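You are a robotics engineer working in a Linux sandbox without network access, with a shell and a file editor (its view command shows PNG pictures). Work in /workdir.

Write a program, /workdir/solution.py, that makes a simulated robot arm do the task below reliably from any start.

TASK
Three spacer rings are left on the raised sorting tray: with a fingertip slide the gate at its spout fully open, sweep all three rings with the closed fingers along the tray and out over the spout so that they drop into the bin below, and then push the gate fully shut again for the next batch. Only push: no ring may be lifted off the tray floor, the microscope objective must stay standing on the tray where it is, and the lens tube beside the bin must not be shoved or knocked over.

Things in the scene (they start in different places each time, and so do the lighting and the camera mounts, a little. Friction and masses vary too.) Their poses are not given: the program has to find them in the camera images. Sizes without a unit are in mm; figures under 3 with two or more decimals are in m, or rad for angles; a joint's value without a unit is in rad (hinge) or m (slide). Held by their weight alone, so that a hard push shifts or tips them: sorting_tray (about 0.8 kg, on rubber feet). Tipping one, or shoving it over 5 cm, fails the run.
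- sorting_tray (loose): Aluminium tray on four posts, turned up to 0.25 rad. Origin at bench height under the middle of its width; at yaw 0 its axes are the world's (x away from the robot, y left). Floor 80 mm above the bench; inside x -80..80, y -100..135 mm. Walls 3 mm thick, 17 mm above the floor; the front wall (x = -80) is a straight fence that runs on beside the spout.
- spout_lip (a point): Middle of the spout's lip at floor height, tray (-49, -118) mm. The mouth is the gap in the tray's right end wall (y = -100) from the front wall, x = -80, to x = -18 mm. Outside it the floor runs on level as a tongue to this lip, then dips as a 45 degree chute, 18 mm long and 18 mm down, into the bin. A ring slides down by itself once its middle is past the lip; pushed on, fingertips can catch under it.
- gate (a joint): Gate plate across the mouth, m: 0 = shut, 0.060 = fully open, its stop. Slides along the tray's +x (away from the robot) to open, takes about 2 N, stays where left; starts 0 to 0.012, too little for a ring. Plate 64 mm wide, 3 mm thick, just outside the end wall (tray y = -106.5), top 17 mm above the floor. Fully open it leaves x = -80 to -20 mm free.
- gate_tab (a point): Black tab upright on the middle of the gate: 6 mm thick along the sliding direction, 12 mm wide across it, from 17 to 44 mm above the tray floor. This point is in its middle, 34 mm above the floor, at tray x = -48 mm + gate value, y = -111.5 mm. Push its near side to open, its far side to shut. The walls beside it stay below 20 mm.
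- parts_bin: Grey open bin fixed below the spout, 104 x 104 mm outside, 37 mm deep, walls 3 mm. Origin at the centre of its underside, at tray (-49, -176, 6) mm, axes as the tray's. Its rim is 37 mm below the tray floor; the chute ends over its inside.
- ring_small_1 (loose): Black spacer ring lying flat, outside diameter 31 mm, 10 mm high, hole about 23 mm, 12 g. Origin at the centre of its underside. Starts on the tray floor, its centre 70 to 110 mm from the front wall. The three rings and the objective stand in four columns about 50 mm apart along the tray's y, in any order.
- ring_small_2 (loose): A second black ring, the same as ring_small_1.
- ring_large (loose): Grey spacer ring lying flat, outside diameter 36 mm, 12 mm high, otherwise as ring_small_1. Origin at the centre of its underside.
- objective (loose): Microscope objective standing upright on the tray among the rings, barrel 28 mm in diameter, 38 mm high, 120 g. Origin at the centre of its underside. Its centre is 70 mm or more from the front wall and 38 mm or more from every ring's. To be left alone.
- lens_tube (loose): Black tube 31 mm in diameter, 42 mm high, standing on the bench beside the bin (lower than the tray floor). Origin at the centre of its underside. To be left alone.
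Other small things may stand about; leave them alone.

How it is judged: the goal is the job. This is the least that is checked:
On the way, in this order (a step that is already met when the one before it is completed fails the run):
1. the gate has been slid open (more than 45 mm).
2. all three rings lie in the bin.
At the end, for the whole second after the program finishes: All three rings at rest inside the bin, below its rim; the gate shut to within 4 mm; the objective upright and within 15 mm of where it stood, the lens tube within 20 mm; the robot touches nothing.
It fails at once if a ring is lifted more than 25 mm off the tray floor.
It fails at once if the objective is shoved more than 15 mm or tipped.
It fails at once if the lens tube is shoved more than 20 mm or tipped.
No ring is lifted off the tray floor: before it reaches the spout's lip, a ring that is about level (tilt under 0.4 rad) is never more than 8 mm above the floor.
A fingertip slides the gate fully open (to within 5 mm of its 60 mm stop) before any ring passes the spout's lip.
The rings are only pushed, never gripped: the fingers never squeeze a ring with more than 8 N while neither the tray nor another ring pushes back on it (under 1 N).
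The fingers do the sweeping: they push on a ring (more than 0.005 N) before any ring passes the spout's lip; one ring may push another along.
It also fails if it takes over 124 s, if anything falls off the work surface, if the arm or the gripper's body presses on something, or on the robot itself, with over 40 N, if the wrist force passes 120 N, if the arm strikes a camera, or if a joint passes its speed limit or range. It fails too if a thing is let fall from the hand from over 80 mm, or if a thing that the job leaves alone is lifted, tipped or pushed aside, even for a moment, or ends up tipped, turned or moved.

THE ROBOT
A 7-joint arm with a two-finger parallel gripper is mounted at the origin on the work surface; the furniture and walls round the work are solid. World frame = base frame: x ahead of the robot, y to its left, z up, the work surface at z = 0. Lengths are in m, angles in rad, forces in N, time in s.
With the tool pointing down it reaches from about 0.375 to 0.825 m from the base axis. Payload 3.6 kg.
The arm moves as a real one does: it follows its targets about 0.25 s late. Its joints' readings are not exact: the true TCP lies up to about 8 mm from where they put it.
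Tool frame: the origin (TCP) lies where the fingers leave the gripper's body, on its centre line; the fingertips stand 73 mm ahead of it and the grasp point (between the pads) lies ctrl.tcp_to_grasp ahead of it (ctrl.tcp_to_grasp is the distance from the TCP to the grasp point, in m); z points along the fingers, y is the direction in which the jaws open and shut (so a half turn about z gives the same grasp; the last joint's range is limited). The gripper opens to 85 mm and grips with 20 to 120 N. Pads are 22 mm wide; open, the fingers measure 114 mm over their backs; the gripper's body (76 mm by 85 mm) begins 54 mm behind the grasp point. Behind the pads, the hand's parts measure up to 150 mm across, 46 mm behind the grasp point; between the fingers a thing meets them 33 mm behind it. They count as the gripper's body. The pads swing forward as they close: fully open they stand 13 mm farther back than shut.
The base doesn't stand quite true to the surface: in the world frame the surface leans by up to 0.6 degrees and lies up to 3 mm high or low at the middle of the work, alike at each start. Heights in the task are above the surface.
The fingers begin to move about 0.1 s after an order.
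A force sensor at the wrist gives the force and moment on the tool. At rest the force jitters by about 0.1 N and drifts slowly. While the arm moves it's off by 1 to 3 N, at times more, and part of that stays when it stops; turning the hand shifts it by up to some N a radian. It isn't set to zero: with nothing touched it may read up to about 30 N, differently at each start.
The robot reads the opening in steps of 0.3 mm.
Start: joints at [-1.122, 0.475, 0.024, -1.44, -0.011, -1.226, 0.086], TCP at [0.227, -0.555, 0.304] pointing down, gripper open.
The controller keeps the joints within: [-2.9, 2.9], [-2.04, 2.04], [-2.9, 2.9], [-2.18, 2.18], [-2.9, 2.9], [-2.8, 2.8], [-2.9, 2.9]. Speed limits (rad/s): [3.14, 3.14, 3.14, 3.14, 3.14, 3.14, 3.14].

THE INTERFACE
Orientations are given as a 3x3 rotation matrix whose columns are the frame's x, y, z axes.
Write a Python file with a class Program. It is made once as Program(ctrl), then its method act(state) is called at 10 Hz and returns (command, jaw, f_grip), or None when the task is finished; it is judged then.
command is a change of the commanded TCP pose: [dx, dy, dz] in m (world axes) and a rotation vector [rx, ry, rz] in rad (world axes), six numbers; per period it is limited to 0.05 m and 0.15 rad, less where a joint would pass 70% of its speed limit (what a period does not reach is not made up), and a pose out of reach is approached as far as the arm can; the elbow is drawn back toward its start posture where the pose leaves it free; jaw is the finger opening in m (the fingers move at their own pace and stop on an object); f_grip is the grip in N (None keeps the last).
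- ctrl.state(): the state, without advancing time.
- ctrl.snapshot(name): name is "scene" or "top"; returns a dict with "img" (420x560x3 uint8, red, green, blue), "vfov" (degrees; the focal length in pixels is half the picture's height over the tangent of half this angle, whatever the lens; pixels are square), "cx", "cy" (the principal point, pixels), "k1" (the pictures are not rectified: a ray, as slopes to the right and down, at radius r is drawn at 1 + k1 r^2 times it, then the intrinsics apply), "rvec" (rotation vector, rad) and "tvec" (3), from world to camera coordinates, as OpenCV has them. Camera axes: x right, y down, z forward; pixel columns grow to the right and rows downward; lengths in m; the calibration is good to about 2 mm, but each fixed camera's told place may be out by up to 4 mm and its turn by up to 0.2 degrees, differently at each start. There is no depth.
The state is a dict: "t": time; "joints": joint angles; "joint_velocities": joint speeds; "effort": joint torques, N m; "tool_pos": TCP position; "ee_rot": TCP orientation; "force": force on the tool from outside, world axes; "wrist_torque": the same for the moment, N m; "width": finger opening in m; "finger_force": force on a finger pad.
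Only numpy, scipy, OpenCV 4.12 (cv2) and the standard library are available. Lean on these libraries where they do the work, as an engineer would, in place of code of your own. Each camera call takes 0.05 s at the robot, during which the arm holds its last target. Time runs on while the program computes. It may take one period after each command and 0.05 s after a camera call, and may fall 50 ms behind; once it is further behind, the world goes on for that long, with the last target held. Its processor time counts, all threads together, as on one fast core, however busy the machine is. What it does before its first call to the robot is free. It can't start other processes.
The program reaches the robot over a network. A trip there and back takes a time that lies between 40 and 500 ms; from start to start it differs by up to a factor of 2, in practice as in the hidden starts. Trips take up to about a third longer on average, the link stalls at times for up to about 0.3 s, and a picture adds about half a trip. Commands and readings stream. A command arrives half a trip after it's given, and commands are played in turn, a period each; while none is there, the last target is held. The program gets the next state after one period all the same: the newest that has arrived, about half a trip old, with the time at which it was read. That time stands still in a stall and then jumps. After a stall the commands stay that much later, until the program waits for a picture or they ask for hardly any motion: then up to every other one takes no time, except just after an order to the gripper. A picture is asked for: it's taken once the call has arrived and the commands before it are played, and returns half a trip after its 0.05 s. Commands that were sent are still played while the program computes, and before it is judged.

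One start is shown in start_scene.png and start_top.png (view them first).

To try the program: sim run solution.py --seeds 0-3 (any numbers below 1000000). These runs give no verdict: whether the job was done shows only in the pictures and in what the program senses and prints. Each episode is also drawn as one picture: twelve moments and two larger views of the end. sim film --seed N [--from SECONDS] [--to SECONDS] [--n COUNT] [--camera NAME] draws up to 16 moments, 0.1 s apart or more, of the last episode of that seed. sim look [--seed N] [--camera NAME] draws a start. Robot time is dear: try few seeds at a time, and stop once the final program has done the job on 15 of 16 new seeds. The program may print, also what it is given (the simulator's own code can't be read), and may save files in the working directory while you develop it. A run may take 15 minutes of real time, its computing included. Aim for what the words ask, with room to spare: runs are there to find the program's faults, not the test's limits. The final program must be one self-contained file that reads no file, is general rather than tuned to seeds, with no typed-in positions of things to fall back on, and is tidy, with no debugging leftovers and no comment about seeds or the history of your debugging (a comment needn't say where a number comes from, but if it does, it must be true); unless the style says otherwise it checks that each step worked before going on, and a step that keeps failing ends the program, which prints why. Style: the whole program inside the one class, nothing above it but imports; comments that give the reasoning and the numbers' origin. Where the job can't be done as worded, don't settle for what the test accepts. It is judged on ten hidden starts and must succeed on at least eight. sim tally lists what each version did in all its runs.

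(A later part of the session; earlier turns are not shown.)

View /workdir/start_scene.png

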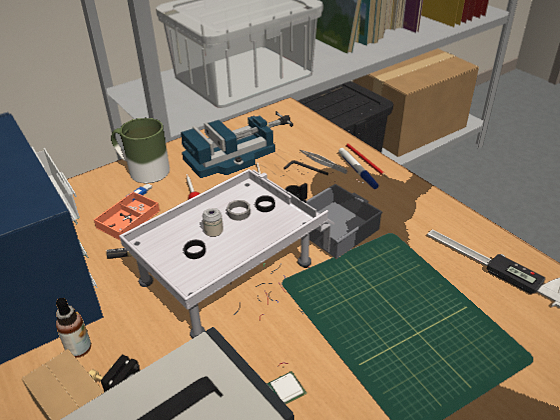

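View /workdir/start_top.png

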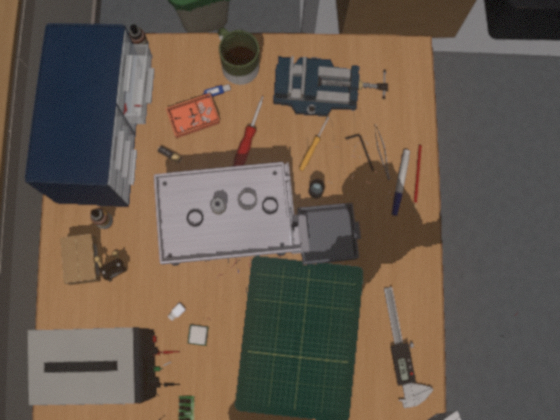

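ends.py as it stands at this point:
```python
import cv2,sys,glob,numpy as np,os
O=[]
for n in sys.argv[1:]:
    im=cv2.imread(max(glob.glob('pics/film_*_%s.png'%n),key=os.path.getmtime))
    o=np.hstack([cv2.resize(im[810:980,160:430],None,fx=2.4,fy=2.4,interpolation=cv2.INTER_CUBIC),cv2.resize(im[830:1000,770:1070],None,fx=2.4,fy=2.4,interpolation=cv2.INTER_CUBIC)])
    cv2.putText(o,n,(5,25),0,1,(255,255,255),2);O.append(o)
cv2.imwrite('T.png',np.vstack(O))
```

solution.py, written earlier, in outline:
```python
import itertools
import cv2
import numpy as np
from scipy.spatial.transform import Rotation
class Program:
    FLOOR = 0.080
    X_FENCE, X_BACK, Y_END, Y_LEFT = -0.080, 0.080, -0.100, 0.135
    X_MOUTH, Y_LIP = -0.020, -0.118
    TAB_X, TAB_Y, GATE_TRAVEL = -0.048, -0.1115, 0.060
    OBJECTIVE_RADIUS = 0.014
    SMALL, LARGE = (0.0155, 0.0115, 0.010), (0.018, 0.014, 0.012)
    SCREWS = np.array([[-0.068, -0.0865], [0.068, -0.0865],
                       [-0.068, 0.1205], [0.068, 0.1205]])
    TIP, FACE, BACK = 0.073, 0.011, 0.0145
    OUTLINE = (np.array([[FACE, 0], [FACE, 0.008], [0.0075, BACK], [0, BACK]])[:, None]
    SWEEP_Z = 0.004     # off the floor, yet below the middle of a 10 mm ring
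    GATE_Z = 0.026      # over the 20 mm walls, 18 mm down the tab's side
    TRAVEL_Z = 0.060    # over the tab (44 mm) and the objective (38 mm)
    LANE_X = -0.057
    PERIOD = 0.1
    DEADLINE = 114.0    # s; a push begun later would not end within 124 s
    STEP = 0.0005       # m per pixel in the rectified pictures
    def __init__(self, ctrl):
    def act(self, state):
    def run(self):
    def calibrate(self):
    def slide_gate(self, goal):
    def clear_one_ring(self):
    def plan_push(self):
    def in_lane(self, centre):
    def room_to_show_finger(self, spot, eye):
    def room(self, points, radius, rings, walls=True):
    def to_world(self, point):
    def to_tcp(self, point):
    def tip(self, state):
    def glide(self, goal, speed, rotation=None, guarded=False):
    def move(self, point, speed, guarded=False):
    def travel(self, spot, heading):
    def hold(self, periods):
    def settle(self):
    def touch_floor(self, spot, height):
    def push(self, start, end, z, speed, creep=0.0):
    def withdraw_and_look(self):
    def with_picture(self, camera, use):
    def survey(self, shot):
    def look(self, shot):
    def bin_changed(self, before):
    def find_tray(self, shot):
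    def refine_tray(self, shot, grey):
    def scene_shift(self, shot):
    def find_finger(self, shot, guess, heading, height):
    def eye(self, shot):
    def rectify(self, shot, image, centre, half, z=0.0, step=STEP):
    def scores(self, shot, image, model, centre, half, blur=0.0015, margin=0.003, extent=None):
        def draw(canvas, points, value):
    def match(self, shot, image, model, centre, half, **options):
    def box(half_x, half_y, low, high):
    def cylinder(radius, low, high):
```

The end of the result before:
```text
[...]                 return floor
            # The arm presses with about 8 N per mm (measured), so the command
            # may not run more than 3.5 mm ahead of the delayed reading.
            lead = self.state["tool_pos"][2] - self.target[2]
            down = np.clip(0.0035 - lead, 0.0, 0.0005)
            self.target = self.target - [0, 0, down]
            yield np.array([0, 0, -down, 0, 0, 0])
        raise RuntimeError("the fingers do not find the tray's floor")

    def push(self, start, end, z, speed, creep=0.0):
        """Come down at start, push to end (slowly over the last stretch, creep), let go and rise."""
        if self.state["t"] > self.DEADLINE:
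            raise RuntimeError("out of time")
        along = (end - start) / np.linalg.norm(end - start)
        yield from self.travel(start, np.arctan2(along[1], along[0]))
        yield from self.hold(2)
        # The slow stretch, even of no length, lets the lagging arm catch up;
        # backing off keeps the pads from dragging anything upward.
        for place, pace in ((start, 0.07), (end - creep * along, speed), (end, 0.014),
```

```bash
cd /workdir; sim run solution.py --seeds 104-107 | grep -v drawn; python3 ends.py 104 105 106 107
```

View /workdir/T.png

```text
seed 104: ran (98.94 s, 0.71 s of it while the program computed)
  peaks (forces smoothed over 0.04 s; joint_speed as a share of its limit): {'wrist_N': 21.77, 'joint_speed': 0.4}
  printed:
    Gate pushed to 60.0 mm.
    Ring swept into the bin.
    Ring swept into the bin.
    Ring swept into the bin.
    Gate pushed to -1.0 mm.
    Done: tray cleared, gate shut; the objective is 0.2 mm from where it stood.
seed 105: ran (99.22 s, 0.73 s of it while the program computed)
  peaks (forces smoothed over 0.04 s; joint_speed as a share of its limit): {'wrist_N': 24.88, 'joint_speed': 0.35}
  printed:
    Gate pushed to 60.5 mm.
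    Ring swept into the bin.
    Ring swept into the bin.
    Ring swept into the bin.
    Gate pushed to -1.5 mm.
    Done: tray cleared, gate shut; the objective is 0.6 mm from where it stood.
seed 106: ran (103.7 s, 0.7 s of it while the program computed)
  peaks (forces smoothed over 0.04 s; joint_speed as a share of its limit): {'wrist_N': 22.04, 'joint_speed': 0.36}
  printed:
    Gate pushed to 59.5 mm.
    Ring swept into the bin.
    Ring swept into the bin.
    Ring swept into the bin.
    Gate pushed to 1.5 mm.
    Done: tray cleared, gate shut; the objective is 1.5 mm from where it stood.
seed 107: ran (97.67 s, 0.72 s of it while the program computed)
  peaks (forces smoothed over 0.04 s; joint_speed as a share of its limit): {'wrist_N': 22.66, 'joint_speed': 0.34}
  printed:
    Gate pushed to 60.5 mm.
    Ring swept into the bin.
    Ring swept into the bin.
    Ring swept into the bin.
    Gate pushed to -1.0 mm.
    Done: tray cleared, gate shut; the objective is 0.2 mm from where it stood.
4 run
```

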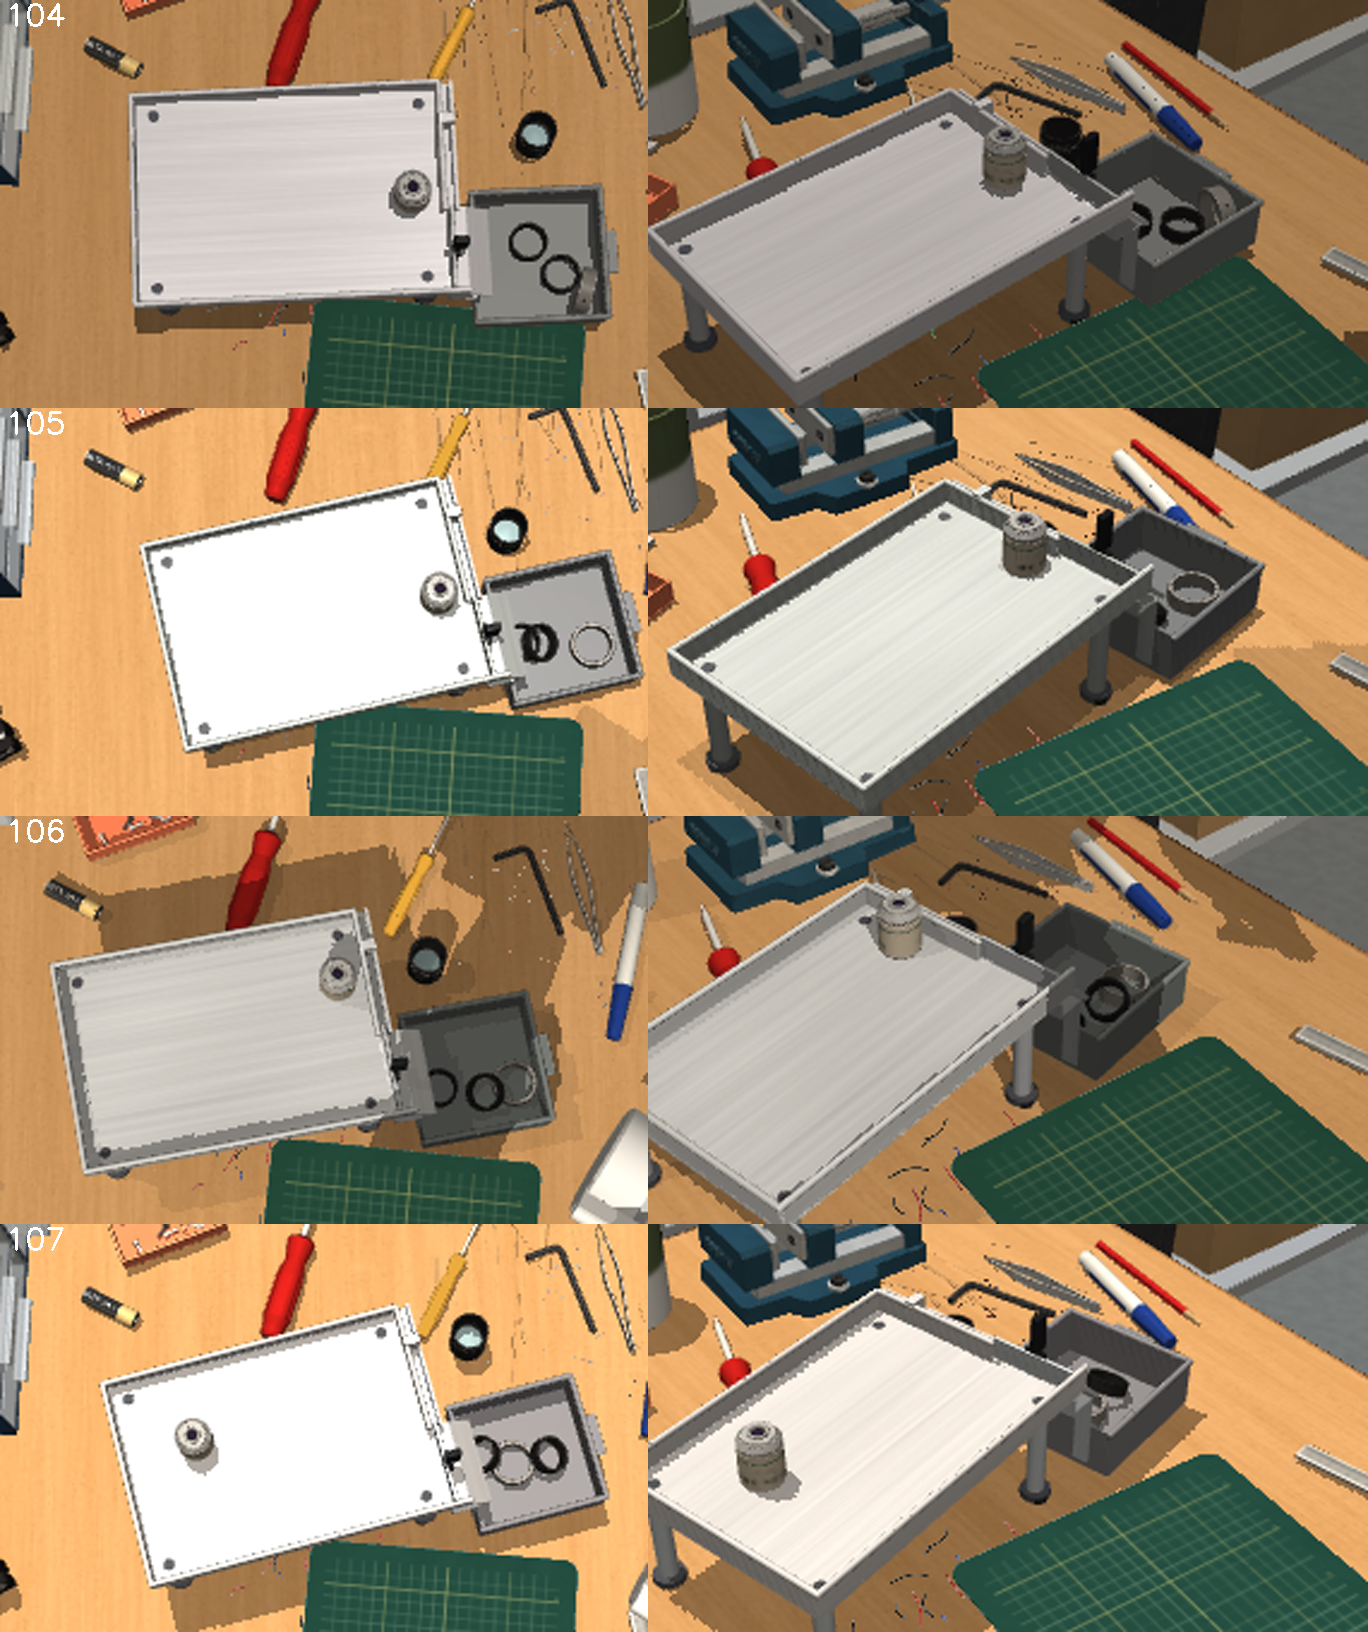

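```bash
cd /workdir; cat solution.py devtail.py > dev.py; sim run dev.py --seeds 106 | tee out.txt | grep -v push; cat > t4.py <<'E'
import pickle,numpy as np,cv2,glob
from solution import Program
O=[];np.set_printoptions(precision=1,suppress=True)
for f in sorted(glob.glob('data/r_*.pkl')):
    log,pics,ev=pickle.load(open(f,'rb'));tops=[k[1] for k in pics if k[0]=='top'];p=Program(None);p.survey(tops[0]);row=[];txt=[]
    for sh in (tops[0],tops[3],tops[-1]):
        p.look(sh);g=sh['img'].astype('f4').mean(2);c=[-.048+p.gate,-.1115]
        row.append(cv2.resize(p.rectify(sh,g,c,.02),(160,160)))
        tab=[(p.box(.003,.006,.017,.044),1.)];pa=p.rectify(sh,g,[-.014,-.1135],[.04,.006]);lo=pa.min();r=[p.gate*1e3]
        for k in(.25,.4,.6):
            cap=lo+k*(np.median(pa)-lo)
            r.append((p.match(sh,np.minimum(g,cap),tab,[-.018,-.1115],[.036,.002])[0][0]+.048)*1e3)
        txt.append(np.array(r))
    print(f,*txt);O.append(np.vstack(row))
cv2.imwrite('T.png',(np.hstack(O)*1.4).clip(0,255).astype('u1'))
E
python3 t4.py
```

View /workdir/T.png

```text
seed 106: ran (104.61 s, 1.2 s of it while the program computed)
  peaks (forces smoothed over 0.04 s; joint_speed as a share of its limit): {'wrist_N': 25.14, 'joint_speed': 0.35}
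  printed:
    t0.0 [574.7  41.  184.2] g4.5 o [ 29.  -78.5] [ 21.5 -28.5] [30. 24.] [28. 74.] bin 0 0.77 0.94 0.95 0.53 0.84 0.63 0.59 0.79
     t13.5 finger [-36.5  63. ] [-40.5  64.5] h5.7 0.93
     t21.2 finger [ 58.5 112. ] [ 59.  112.5] h5.4 0.93
     t28.8 finger [-38.5 -69. ] [-36.5 -71.5] h5.5 0.97
     bias [ 2.  -0.7 -1.7] slope/100mm [-1.  -0.5 -0.1  1.7 -0.7 -0.6]
    t36.4 [574.5  41.  183.3] g59.5 o [ 29.5 -78.5] [ 21.5 -28.5] [30. 24.] [28. 74.] bin 2856.25 0.77 0.94 0.95 0.53 0.84 0.63 0.59 0.88
    t45.3 [574.7  41.  184.2] g59.5 o [ 29.  -78.5] [ 21.5 -28.5] [30. 24.] [-56.  74.] bin 155.5 0.77 0.94 0.95 0.5 0.72 0.63 0.59 0.89
    t57.2 [575.   40.9 187. ] g58.5 o [ 29. -78.] [ 21. -28.] [29.5 24.5] bin 1032.5 0.79 0.94 0.94 0.34 0.63 0.59 0.35 0.88
    Ring swept into the bin.
    t65.4 [574.5  40.8 184.5] g59.5 o [ 29.5 -78.5] [30.  24.5] [-56. -31.] bin 1082.25 0.78 0.94 0.83 0.34 0.63 0.63 0.36 0.88
    t75.3 [574.9  40.7 187.2] g58.5 o [ 29. -78.] [30.  24.5] bin 1544.5 0.79 0.94 0.34 0.31 0.63 0.35 0.31 0.88
    Ring swept into the bin.
    t84.0 [574.5  41.  185. ] g59.5 o [ 29.5 -78.5] [-56.5  23. ] bin 1071.25 0.79 0.84 0.33 0.33 0.63 0.37 0.33 0.88
    t94.9 [575.   40.8 188.6] g58.5 o [ 28.5 -78. ] bin 1750.5 0.78 0.35 0.33 0.33 0.35 0.32 0.3 0.89
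    Ring swept into the bin.
    t102.4 [573.1  40.6 173.8] g1.5 o [ 30.  -78.5] bin 1753.5 0.77 0.36 0.34 0.35 0.36 0.34 0.32 0.86
    Done: tray cleared, gate shut; the objective is 1.5 mm from where it stood.
    data/r_574671.pkl
seed 106 drawn, picture: /workdir/pics/film_28_106.png
1 run
data/r_557488.pkl [5.5 4.5 4.5 5. ] [60. 59. 59. 59.] [-1. -2. -2. -2.]
data/r_567296.pkl [5.5 4.  4.5 4.5] [60.5 59.  59.5 59.5] [-0.5 -2.5 -1.5 -1.5]
data/r_569917.pkl [9.5 9.  9.  8.5] [60.5 59.5 59.5 59.5] [-1. -2. -2. -2.]
data/r_570099.pkl [11.5 10.5 10.5 10.5] [60.5 59.5 60.  59.5] [-0.5 -1.5 -1.5 -1.5]
data/r_573770.pkl [ 1.  -0.5  0.   0. ] [59.5 58.5 58.5 58.5] [-0.5 -1.5 -1.5 -2. ]
data/r_574671.pkl [5. 4. 4. 4.] [58.5 57.5 57.5 57.5] [1.5 0.5 0.5 0.5]
data/r_576402.pkl [6.5 5.5 5.5 5.5] [60.5 59.5 59.5 60. ] [-0.5 -2.  -1.5 -1.5]
data/r_576946.pkl [4.5 3.5 3.5 3.5] [59.5 58.5 58.5 58.5] [-1. -2. -2. -2.]
data/r_579077.pkl [-0.5 -1.5 -1.5 -1.5] [60.5 59.5 59.5 59.5] [-1. -2. -2. -2.]
```

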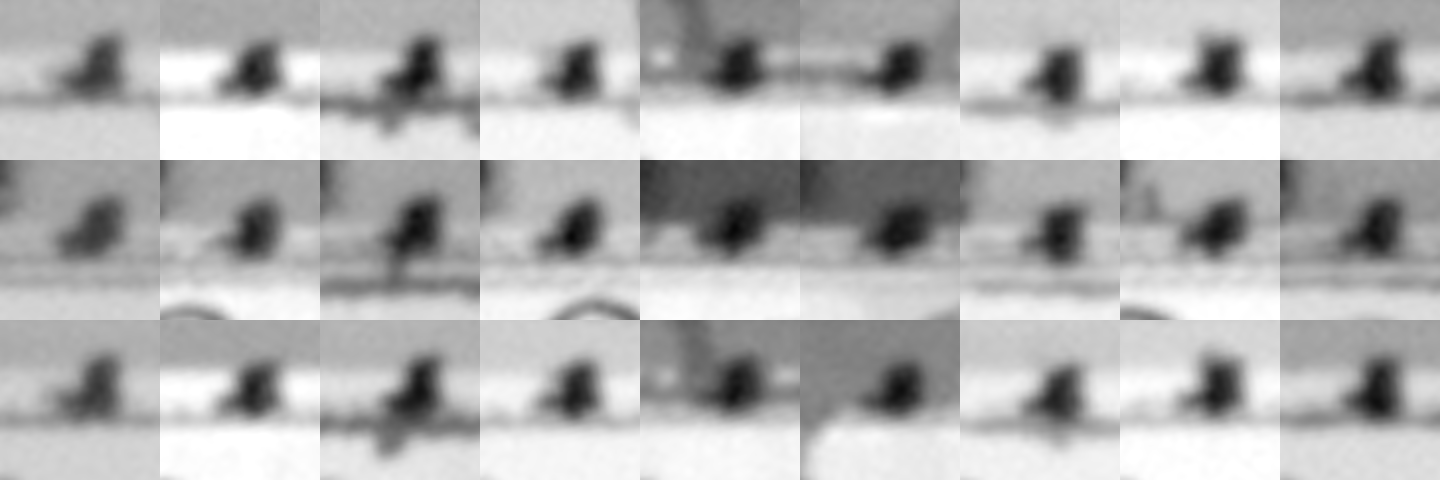

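```bash
cd /workdir; cat > t5.py <<'E'
import pickle,numpy as np,cv2,glob
from solution import Program
np.set_printoptions(precision=2,suppress=True,linewidth=170)
def flat(g,k):
    return g if not k else 200*g/(cv2.morphologyEx(g,cv2.MORPH_CLOSE,cv2.getStructuringElement(cv2.MORPH_ELLIPSE,(k,k)))+1)
mid,half=np.array([0,-.002]),np.array([.068,.124])
for f in sorted(glob.glob('data/r_*.pkl')):
    log,pics,ev=pickle.load(open(f,'rb'));tops=[k[1] for k in pics if k[0]=='top'];p=Program(None);p.survey(tops[0]);res={k:[1,0,0,[]] for k in(0,7,9)}
    for sh in tops:
        p.look(sh);g0=sh['img'].astype('f4').mean(2);pose=p.pose.copy()
        for k,r in res.items():
            g=flat(g0,k);p.pose=pose.copy();p.refine_tray(sh,g);r[3].append(p.pose[2]*1e3);p.pose=pose
            for c,s in p.rings:
                c2,sc=p.match(sh,g,p.ring_model(s),c,.003);r[0]=min(r[0],sc);r[2]=max(r[2],np.linalg.norm(c2-c)*1e3)
            for s in(p.SMALL,p.LARGE):
                m=p.scores(sh,g,p.ring_model(s),mid,half)
                for c in [c for c,_ in p.rings]+[p.objective]: cv2.circle(m,tuple(((c-mid+half)/p.STEP).astype(int).tolist()),50,-1,-1)
                r[1]=max(r[1],m.max())
    print(f,*['| k%d true %.2f false %.2f d %.1f yawsd %.2f'%(k,*r[:3],np.std(r[3][1:-1])) for k,r in res.items()])
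    if '574671' in f: print(*[np.array(r[3]) for r in res.values()],sep='\n')
E
python3 t5.py
```

```text
data/r_557488.pkl | k0 true 0.81 false 0.41 d 0.0 yawsd 0.31 | k7 true 0.79 false 0.41 d 0.5 yawsd 0.42 | k9 true 0.78 false 0.42 d 0.7 yawsd 0.56
data/r_567296.pkl | k0 true 0.89 false 0.37 d 0.0 yawsd 0.19 | k7 true 0.91 false 0.43 d 0.5 yawsd 0.19 | k9 true 0.90 false 0.44 d 0.5 yawsd 0.47
data/r_569917.pkl | k0 true 0.90 false 0.45 d 0.5 yawsd 0.43 | k7 true 0.91 false 0.42 d 0.0 yawsd 0.33 | k9 true 0.90 false 0.38 d 0.5 yawsd 0.37
data/r_570099.pkl | k0 true 0.84 false 0.40 d 0.0 yawsd 0.76 | k7 true 0.82 false 0.46 d 0.0 yawsd 0.83 | k9 true 0.82 false 0.43 d 0.0 yawsd 0.77
data/r_573770.pkl | k0 true 0.87 false 0.44 d 0.5 yawsd 0.00 | k7 true 0.89 false 0.42 d 0.7 yawsd 0.35 | k9 true 0.86 false 0.43 d 0.7 yawsd 0.19
data/r_574671.pkl | k0 true 0.72 false 0.38 d 0.0 yawsd 3.35 | k7 true 0.73 false 0.42 d 0.7 yawsd 2.40 | k9 true 0.75 false 0.44 d 0.5 yawsd 1.31
[184.18 183.34 183.34 188.08 183.62 193.15 185.01 187.8  176.34]
[186.97 186.97 185.87 188.66 187.54 192.57 187.25 192.02 177.47]
[193.66 187.53 188.37 190.06 188.09 190.88 189.2  191.18 181.11]
data/r_576402.pkl | k0 true 0.87 false 0.40 d 0.5 yawsd 0.51 | k7 true 0.84 false 0.41 d 0.5 yawsd 0.54 | k9 true 0.83 false 0.41 d 0.5 yawsd 0.52
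data/r_576946.pkl | k0 true 0.83 false 0.44 d 0.0 yawsd 0.00 | k7 true 0.81 false 0.40 d 0.0 yawsd 0.00 | k9 true 0.81 false 0.40 d 0.0 yawsd 0.42
data/r_579077.pkl | k0 true 0.81 false 0.40 d 0.0 yawsd 0.00 | k7 true 0.79 false 0.42 d 0.5 yawsd 0.00 | k9 true 0.79 false 0.40 d 0.5 yawsd 0.00
```

```bash
cd /workdir; sim run solution.py --seeds 108-111 | grep -v drawn; python3 ends.py 108 109 110 111; cp T.png U.png; sim run solution.py --seeds 112-115 | grep -v drawn; python3 ends.py 112 113 114 115; sim tally
```

View /workdir/U.png

View /workdir/T.png

```text
seed 108: ran (98.09 s, 0.76 s of it while the program computed)
  peaks (forces smoothed over 0.04 s; joint_speed as a share of its limit): {'wrist_N': 24.13, 'joint_speed': 0.36}
  printed:
    Gate pushed to 60.5 mm.
    Ring swept into the bin.
    Ring swept into the bin.
    Ring swept into the bin.
    Gate pushed to -1.5 mm.
    Done: tray cleared, gate shut; the objective is 0.1 mm from where it stood.
seed 109: ran (100.77 s, 0.78 s of it while the program computed)
  peaks (forces smoothed over 0.04 s; joint_speed as a share of its limit): {'wrist_N': 26.84, 'joint_speed': 0.35}
  printed:
    Gate pushed to 61.0 mm.
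    Ring swept into the bin.
    Ring swept into the bin.
    Ring swept into the bin.
    Gate pushed to -1.0 mm.
    Done: tray cleared, gate shut; the objective is 0.7 mm from where it stood.
seed 110: ran (100.02 s, 0.77 s of it while the program computed)
  peaks (forces smoothed over 0.04 s; joint_speed as a share of its limit): {'wrist_N': 23.51, 'joint_speed': 0.39}
  printed:
    Gate pushed to 60.5 mm.
    Ring swept into the bin.
    Ring swept into the bin.
    Ring swept into the bin.
    Gate pushed to -0.5 mm.
    Done: tray cleared, gate shut; the objective is 0.4 mm from where it stood.
seed 111: ran (97.39 s, 0.76 s of it while the program computed)
  peaks (forces smoothed over 0.04 s; joint_speed as a share of its limit): {'wrist_N': 27.49, 'joint_speed': 0.38}
  printed:
    Gate pushed to 61.0 mm.
    Ring swept into the bin.
    Ring swept into the bin.
    Gate pushed to 0.5 mm.
    Done: tray cleared, gate shut; the objective is 0.6 mm from where it stood.
4 run
seed 112: ran (91.92 s, 0.75 s of it while the program computed)
  peaks (forces smoothed over 0.04 s; joint_speed as a share of its limit): {'wrist_N': 22.29, 'joint_speed': 0.35}
  printed:
    Gate pushed to 60.5 mm.
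    Ring swept into the bin.
    Ring swept into the bin.
    Ring swept into the bin.
    Gate pushed to -0.5 mm.
    Done: tray cleared, gate shut; the objective is 0.4 mm from where it stood.
seed 113: ran (97.48 s, 0.72 s of it while the program computed)
  peaks (forces smoothed over 0.04 s; joint_speed as a share of its limit): {'wrist_N': 20.42, 'joint_speed': 0.41}
  printed:
    Gate pushed to 60.0 mm.
    Ring swept into the bin.
    Ring swept into the bin.
    Ring swept into the bin.
    Gate pushed to -1.0 mm.
    Done: tray cleared, gate shut; the objective is 0.5 mm from where it stood.
seed 114: ran (101.32 s, 0.73 s of it while the program computed)
  peaks (forces smoothed over 0.04 s; joint_speed as a share of its limit): {'wrist_N': 26.89, 'joint_speed': 0.35}
  printed:
    Gate pushed to 61.0 mm.
    Ring swept into the bin.
    Ring swept into the bin.
    Ring swept into the bin.
    Gate pushed to -0.5 mm.
    Done: tray cleared, gate shut; the objective is 0.1 mm from where it stood.
seed 115: ran (94.99 s, 0.72 s of it while the program computed)
  peaks (forces smoothed over 0.04 s; joint_speed as a share of its limit): {'wrist_N': 23.91, 'joint_speed': 0.38}
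  printed:
    Gate pushed to 60.5 mm.
    Ring swept into the bin.
    Ring swept into the bin.
    Ring swept into the bin.
    Gate pushed to -0.5 mm.
    Done: tray cleared, gate shut; the objective is 0.1 mm from where it stood.
4 run
version 1, cap.py: 8 runs, on seeds 0-7; peak wrist force 0 N, highest fall 0 mm, largest shift of a thing to be left alone 0 mm
version 2, ex1.py: 1 runs, on seeds 0; peak wrist force 40 N, highest fall 0 mm, largest shift of a thing to be left alone 12 mm
version 3, dev.py: 1 runs, on seeds 1; peak wrist force 1 N, highest fall 0 mm, largest shift of a thing to be left alone 0 mm
version 4, dev.py: 1 runs, on seeds 1; peak wrist force 21 N, highest fall 26 mm, largest shift of a thing to be left alone 2 mm
version 5, dev.py: 4 runs, on seeds 2-5; peak wrist force 26 N, highest fall 31 mm, largest shift of a thing to be left alone 2 mm
version 6, dev.py: 4 runs, on seeds 4,6-8; peak wrist force 27 N, highest fall 32 mm, largest shift of a thing to be left alone 1 mm
version 7, solution.py as it stands: 16 runs, on seeds 100-115; peak wrist force 28 N, highest fall 32 mm, largest shift of a thing to be left alone 2 mm
version 8, dev.py: 1 runs, on seeds 106; peak wrist force 25 N, highest fall 31 mm, largest shift of a thing to be left alone 2 mm
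```

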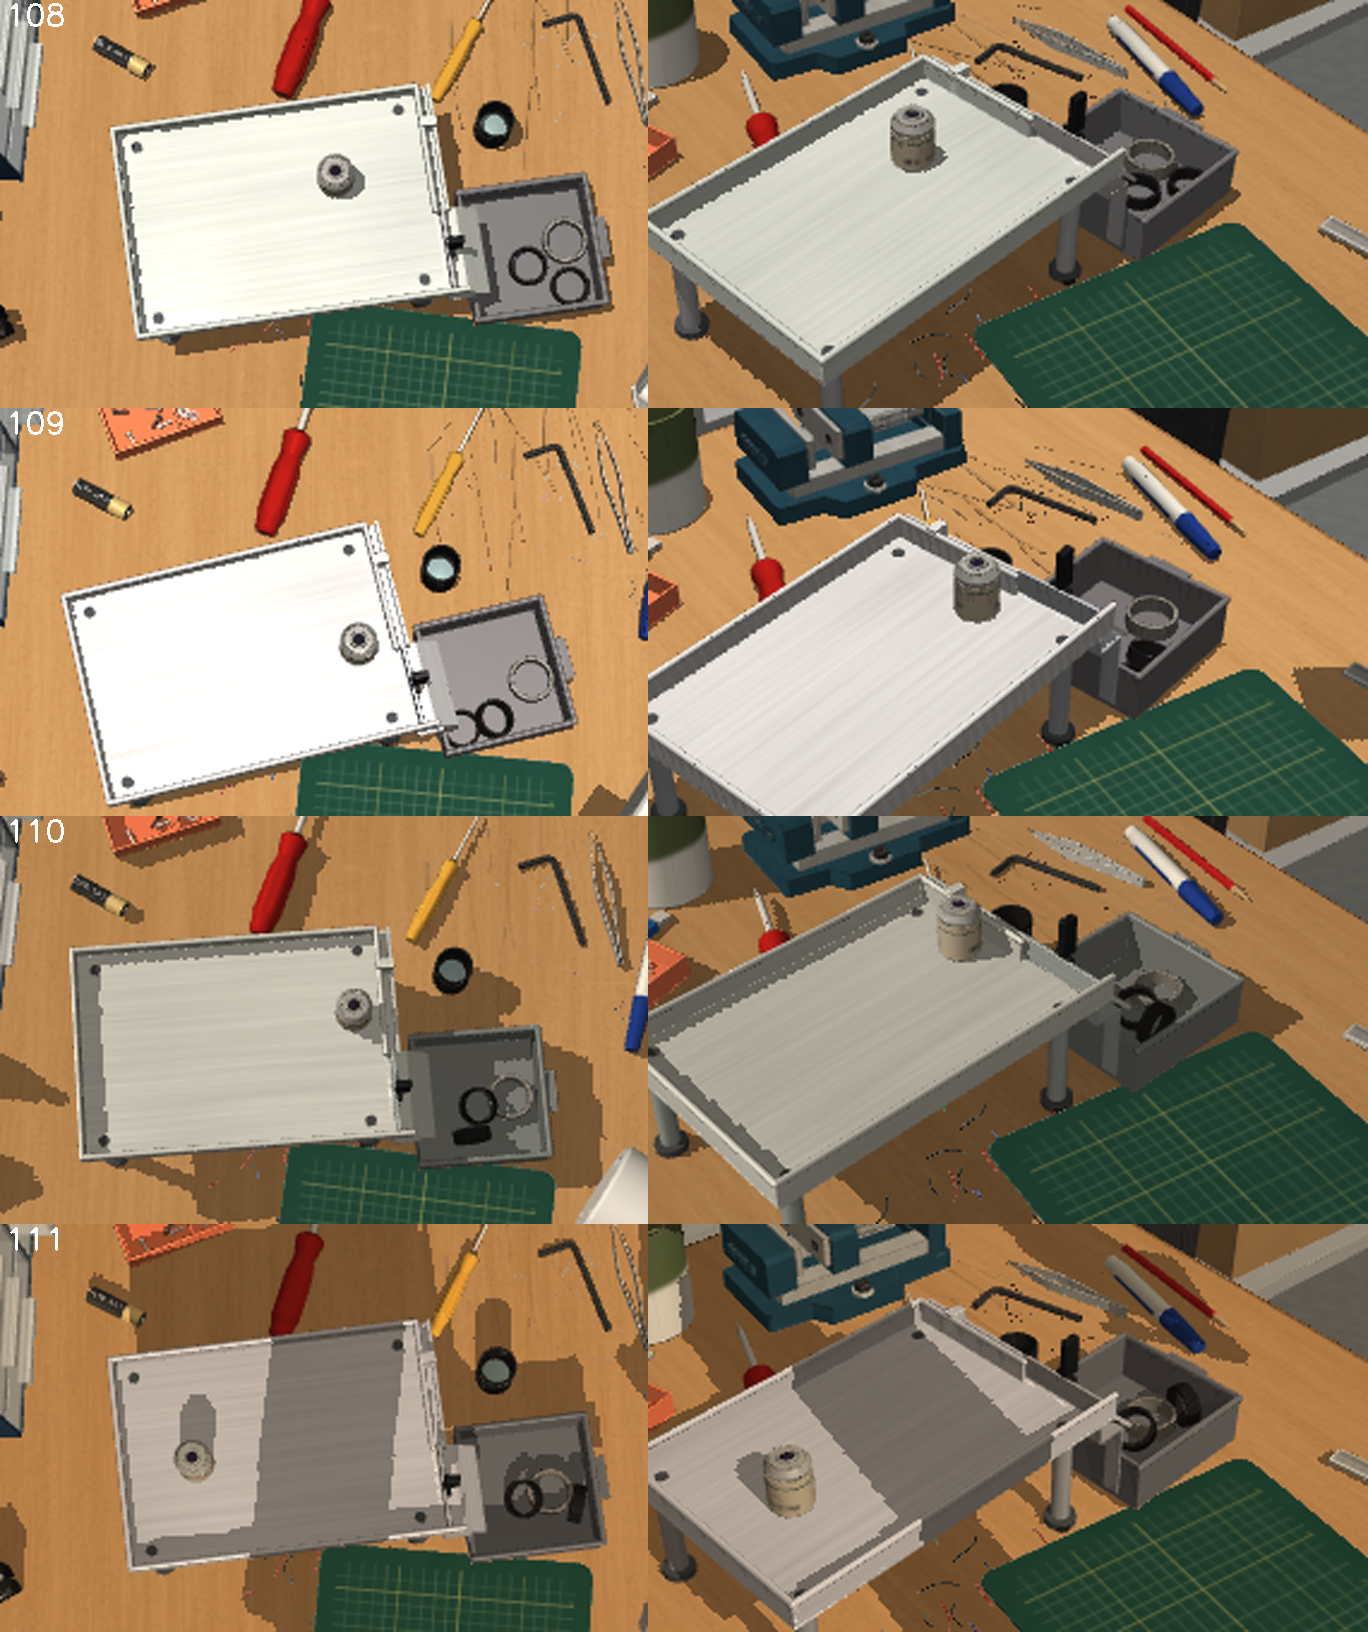

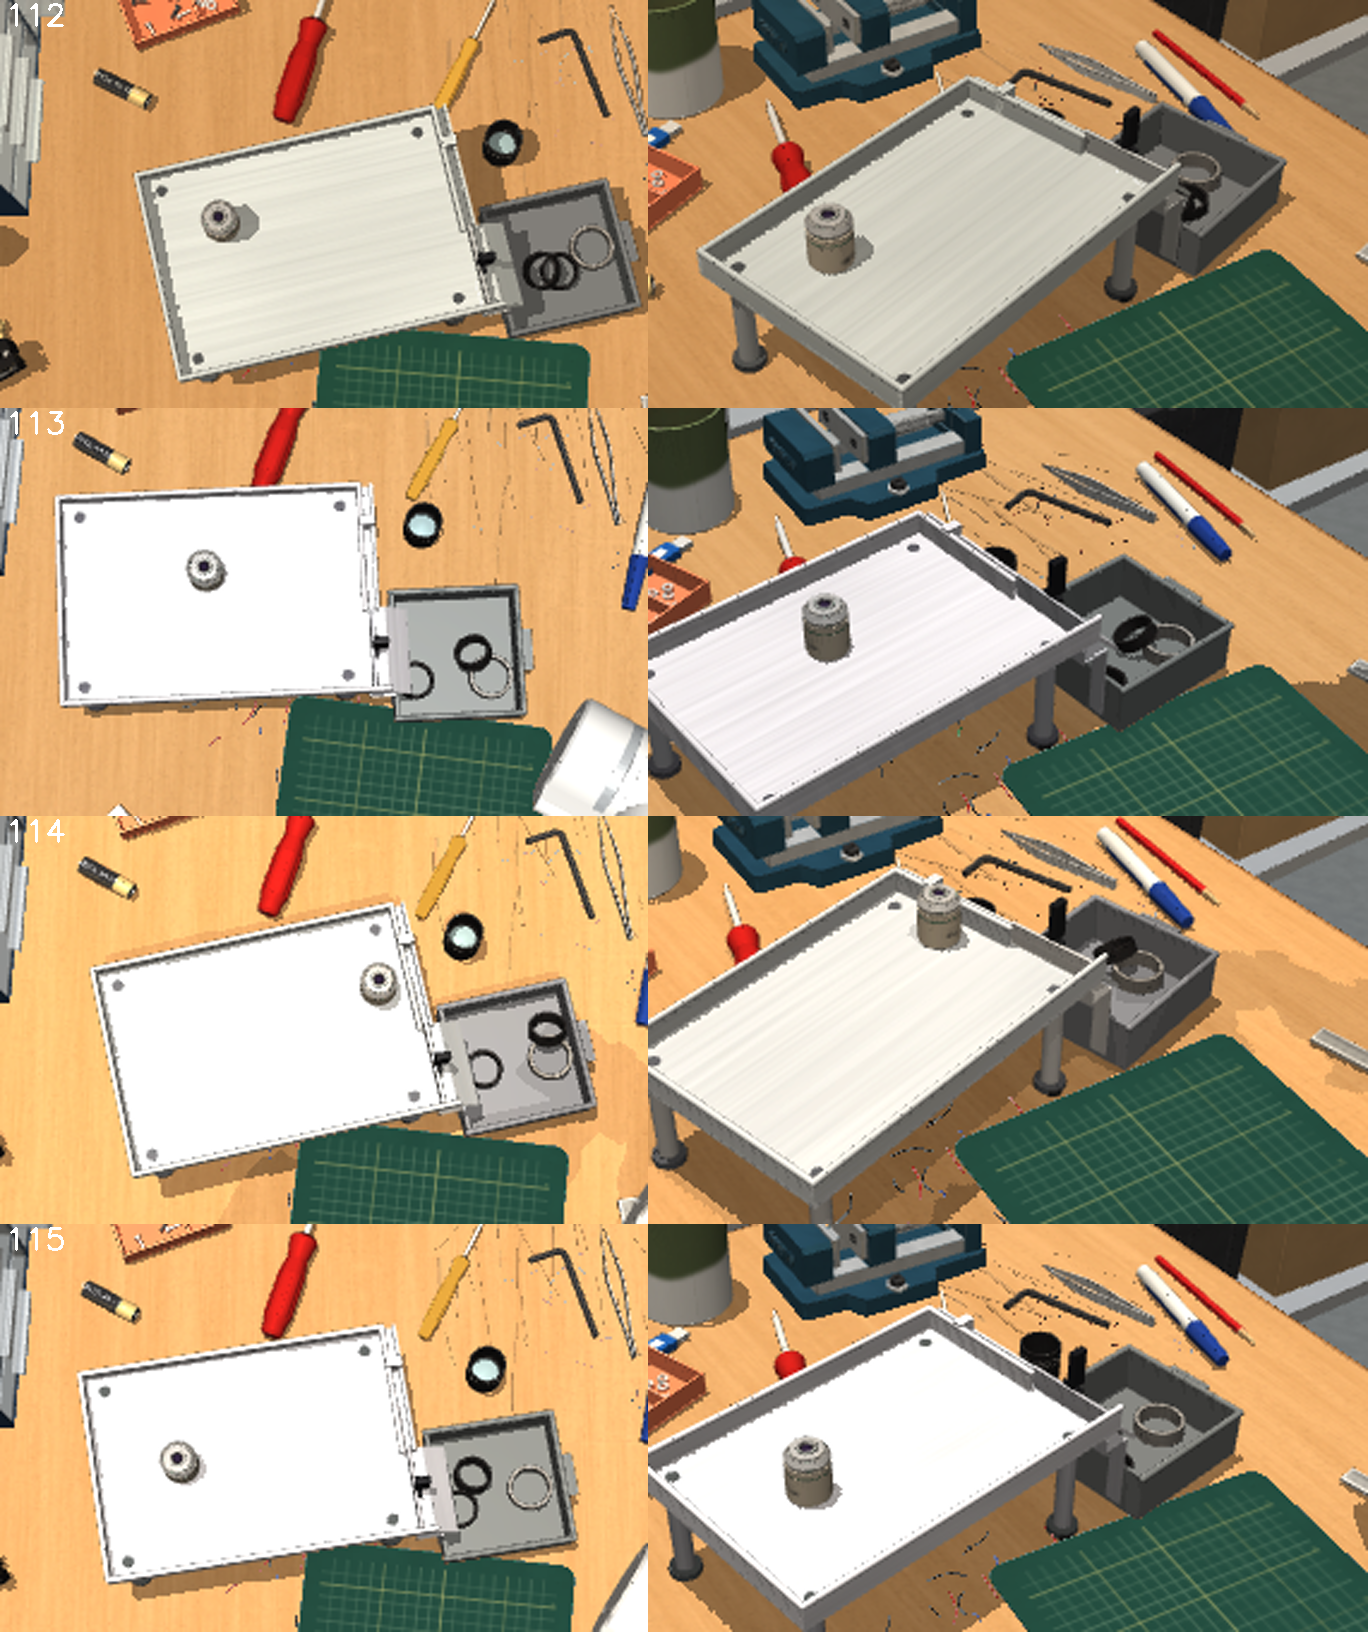

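```bash
cd /workdir; sim film --seed 111 --from 32 --to 97 --n 16 --camera top; cp $(ls -t pics/part_*_111.png | head -1) U.png; mkdir -p dev && mv *.py out.txt dev/ && mv dev/solution.py .; ls
```

View /workdir/U.png

```text
picture: /workdir/pics/part_1_111.png
S.png
T.png
U.png
data
dev
pics
solution.py
start_scene.png
start_top.png
```

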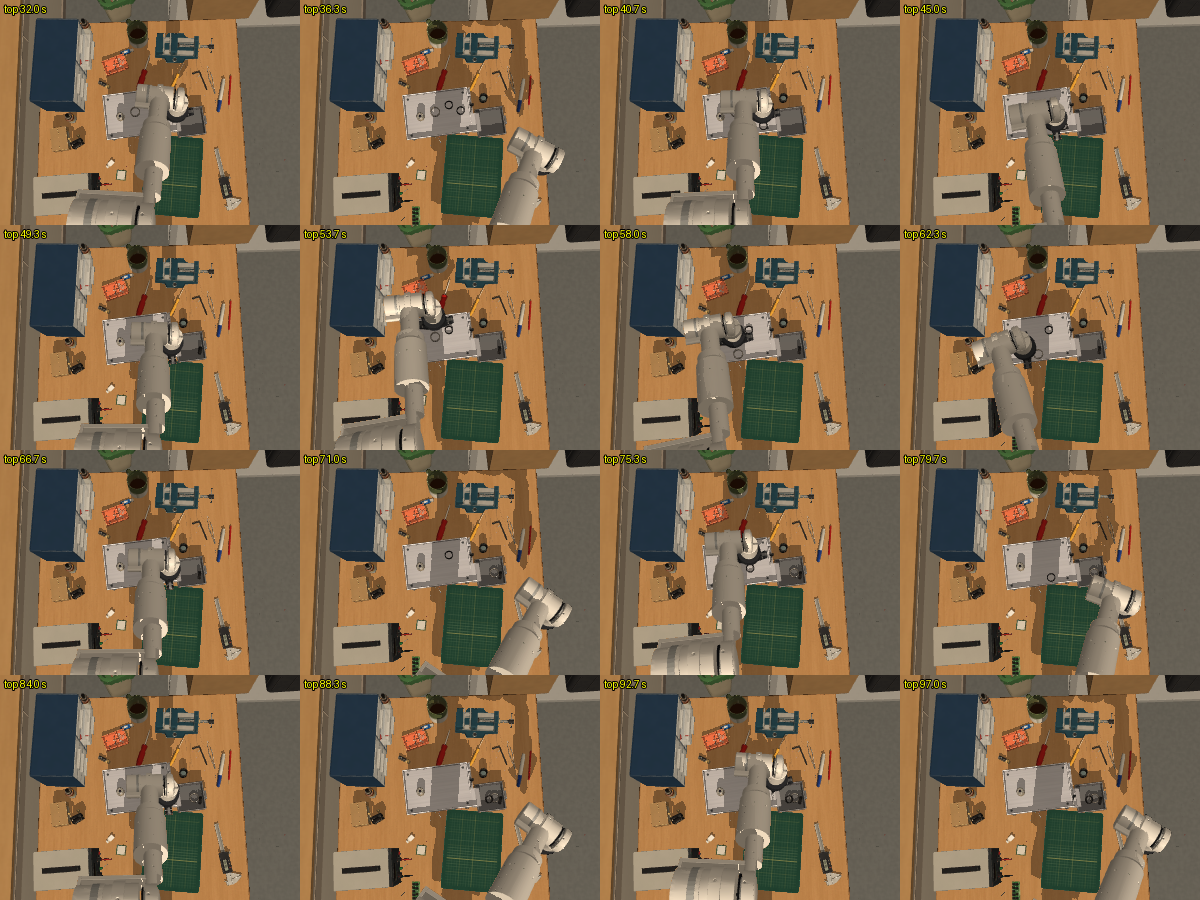

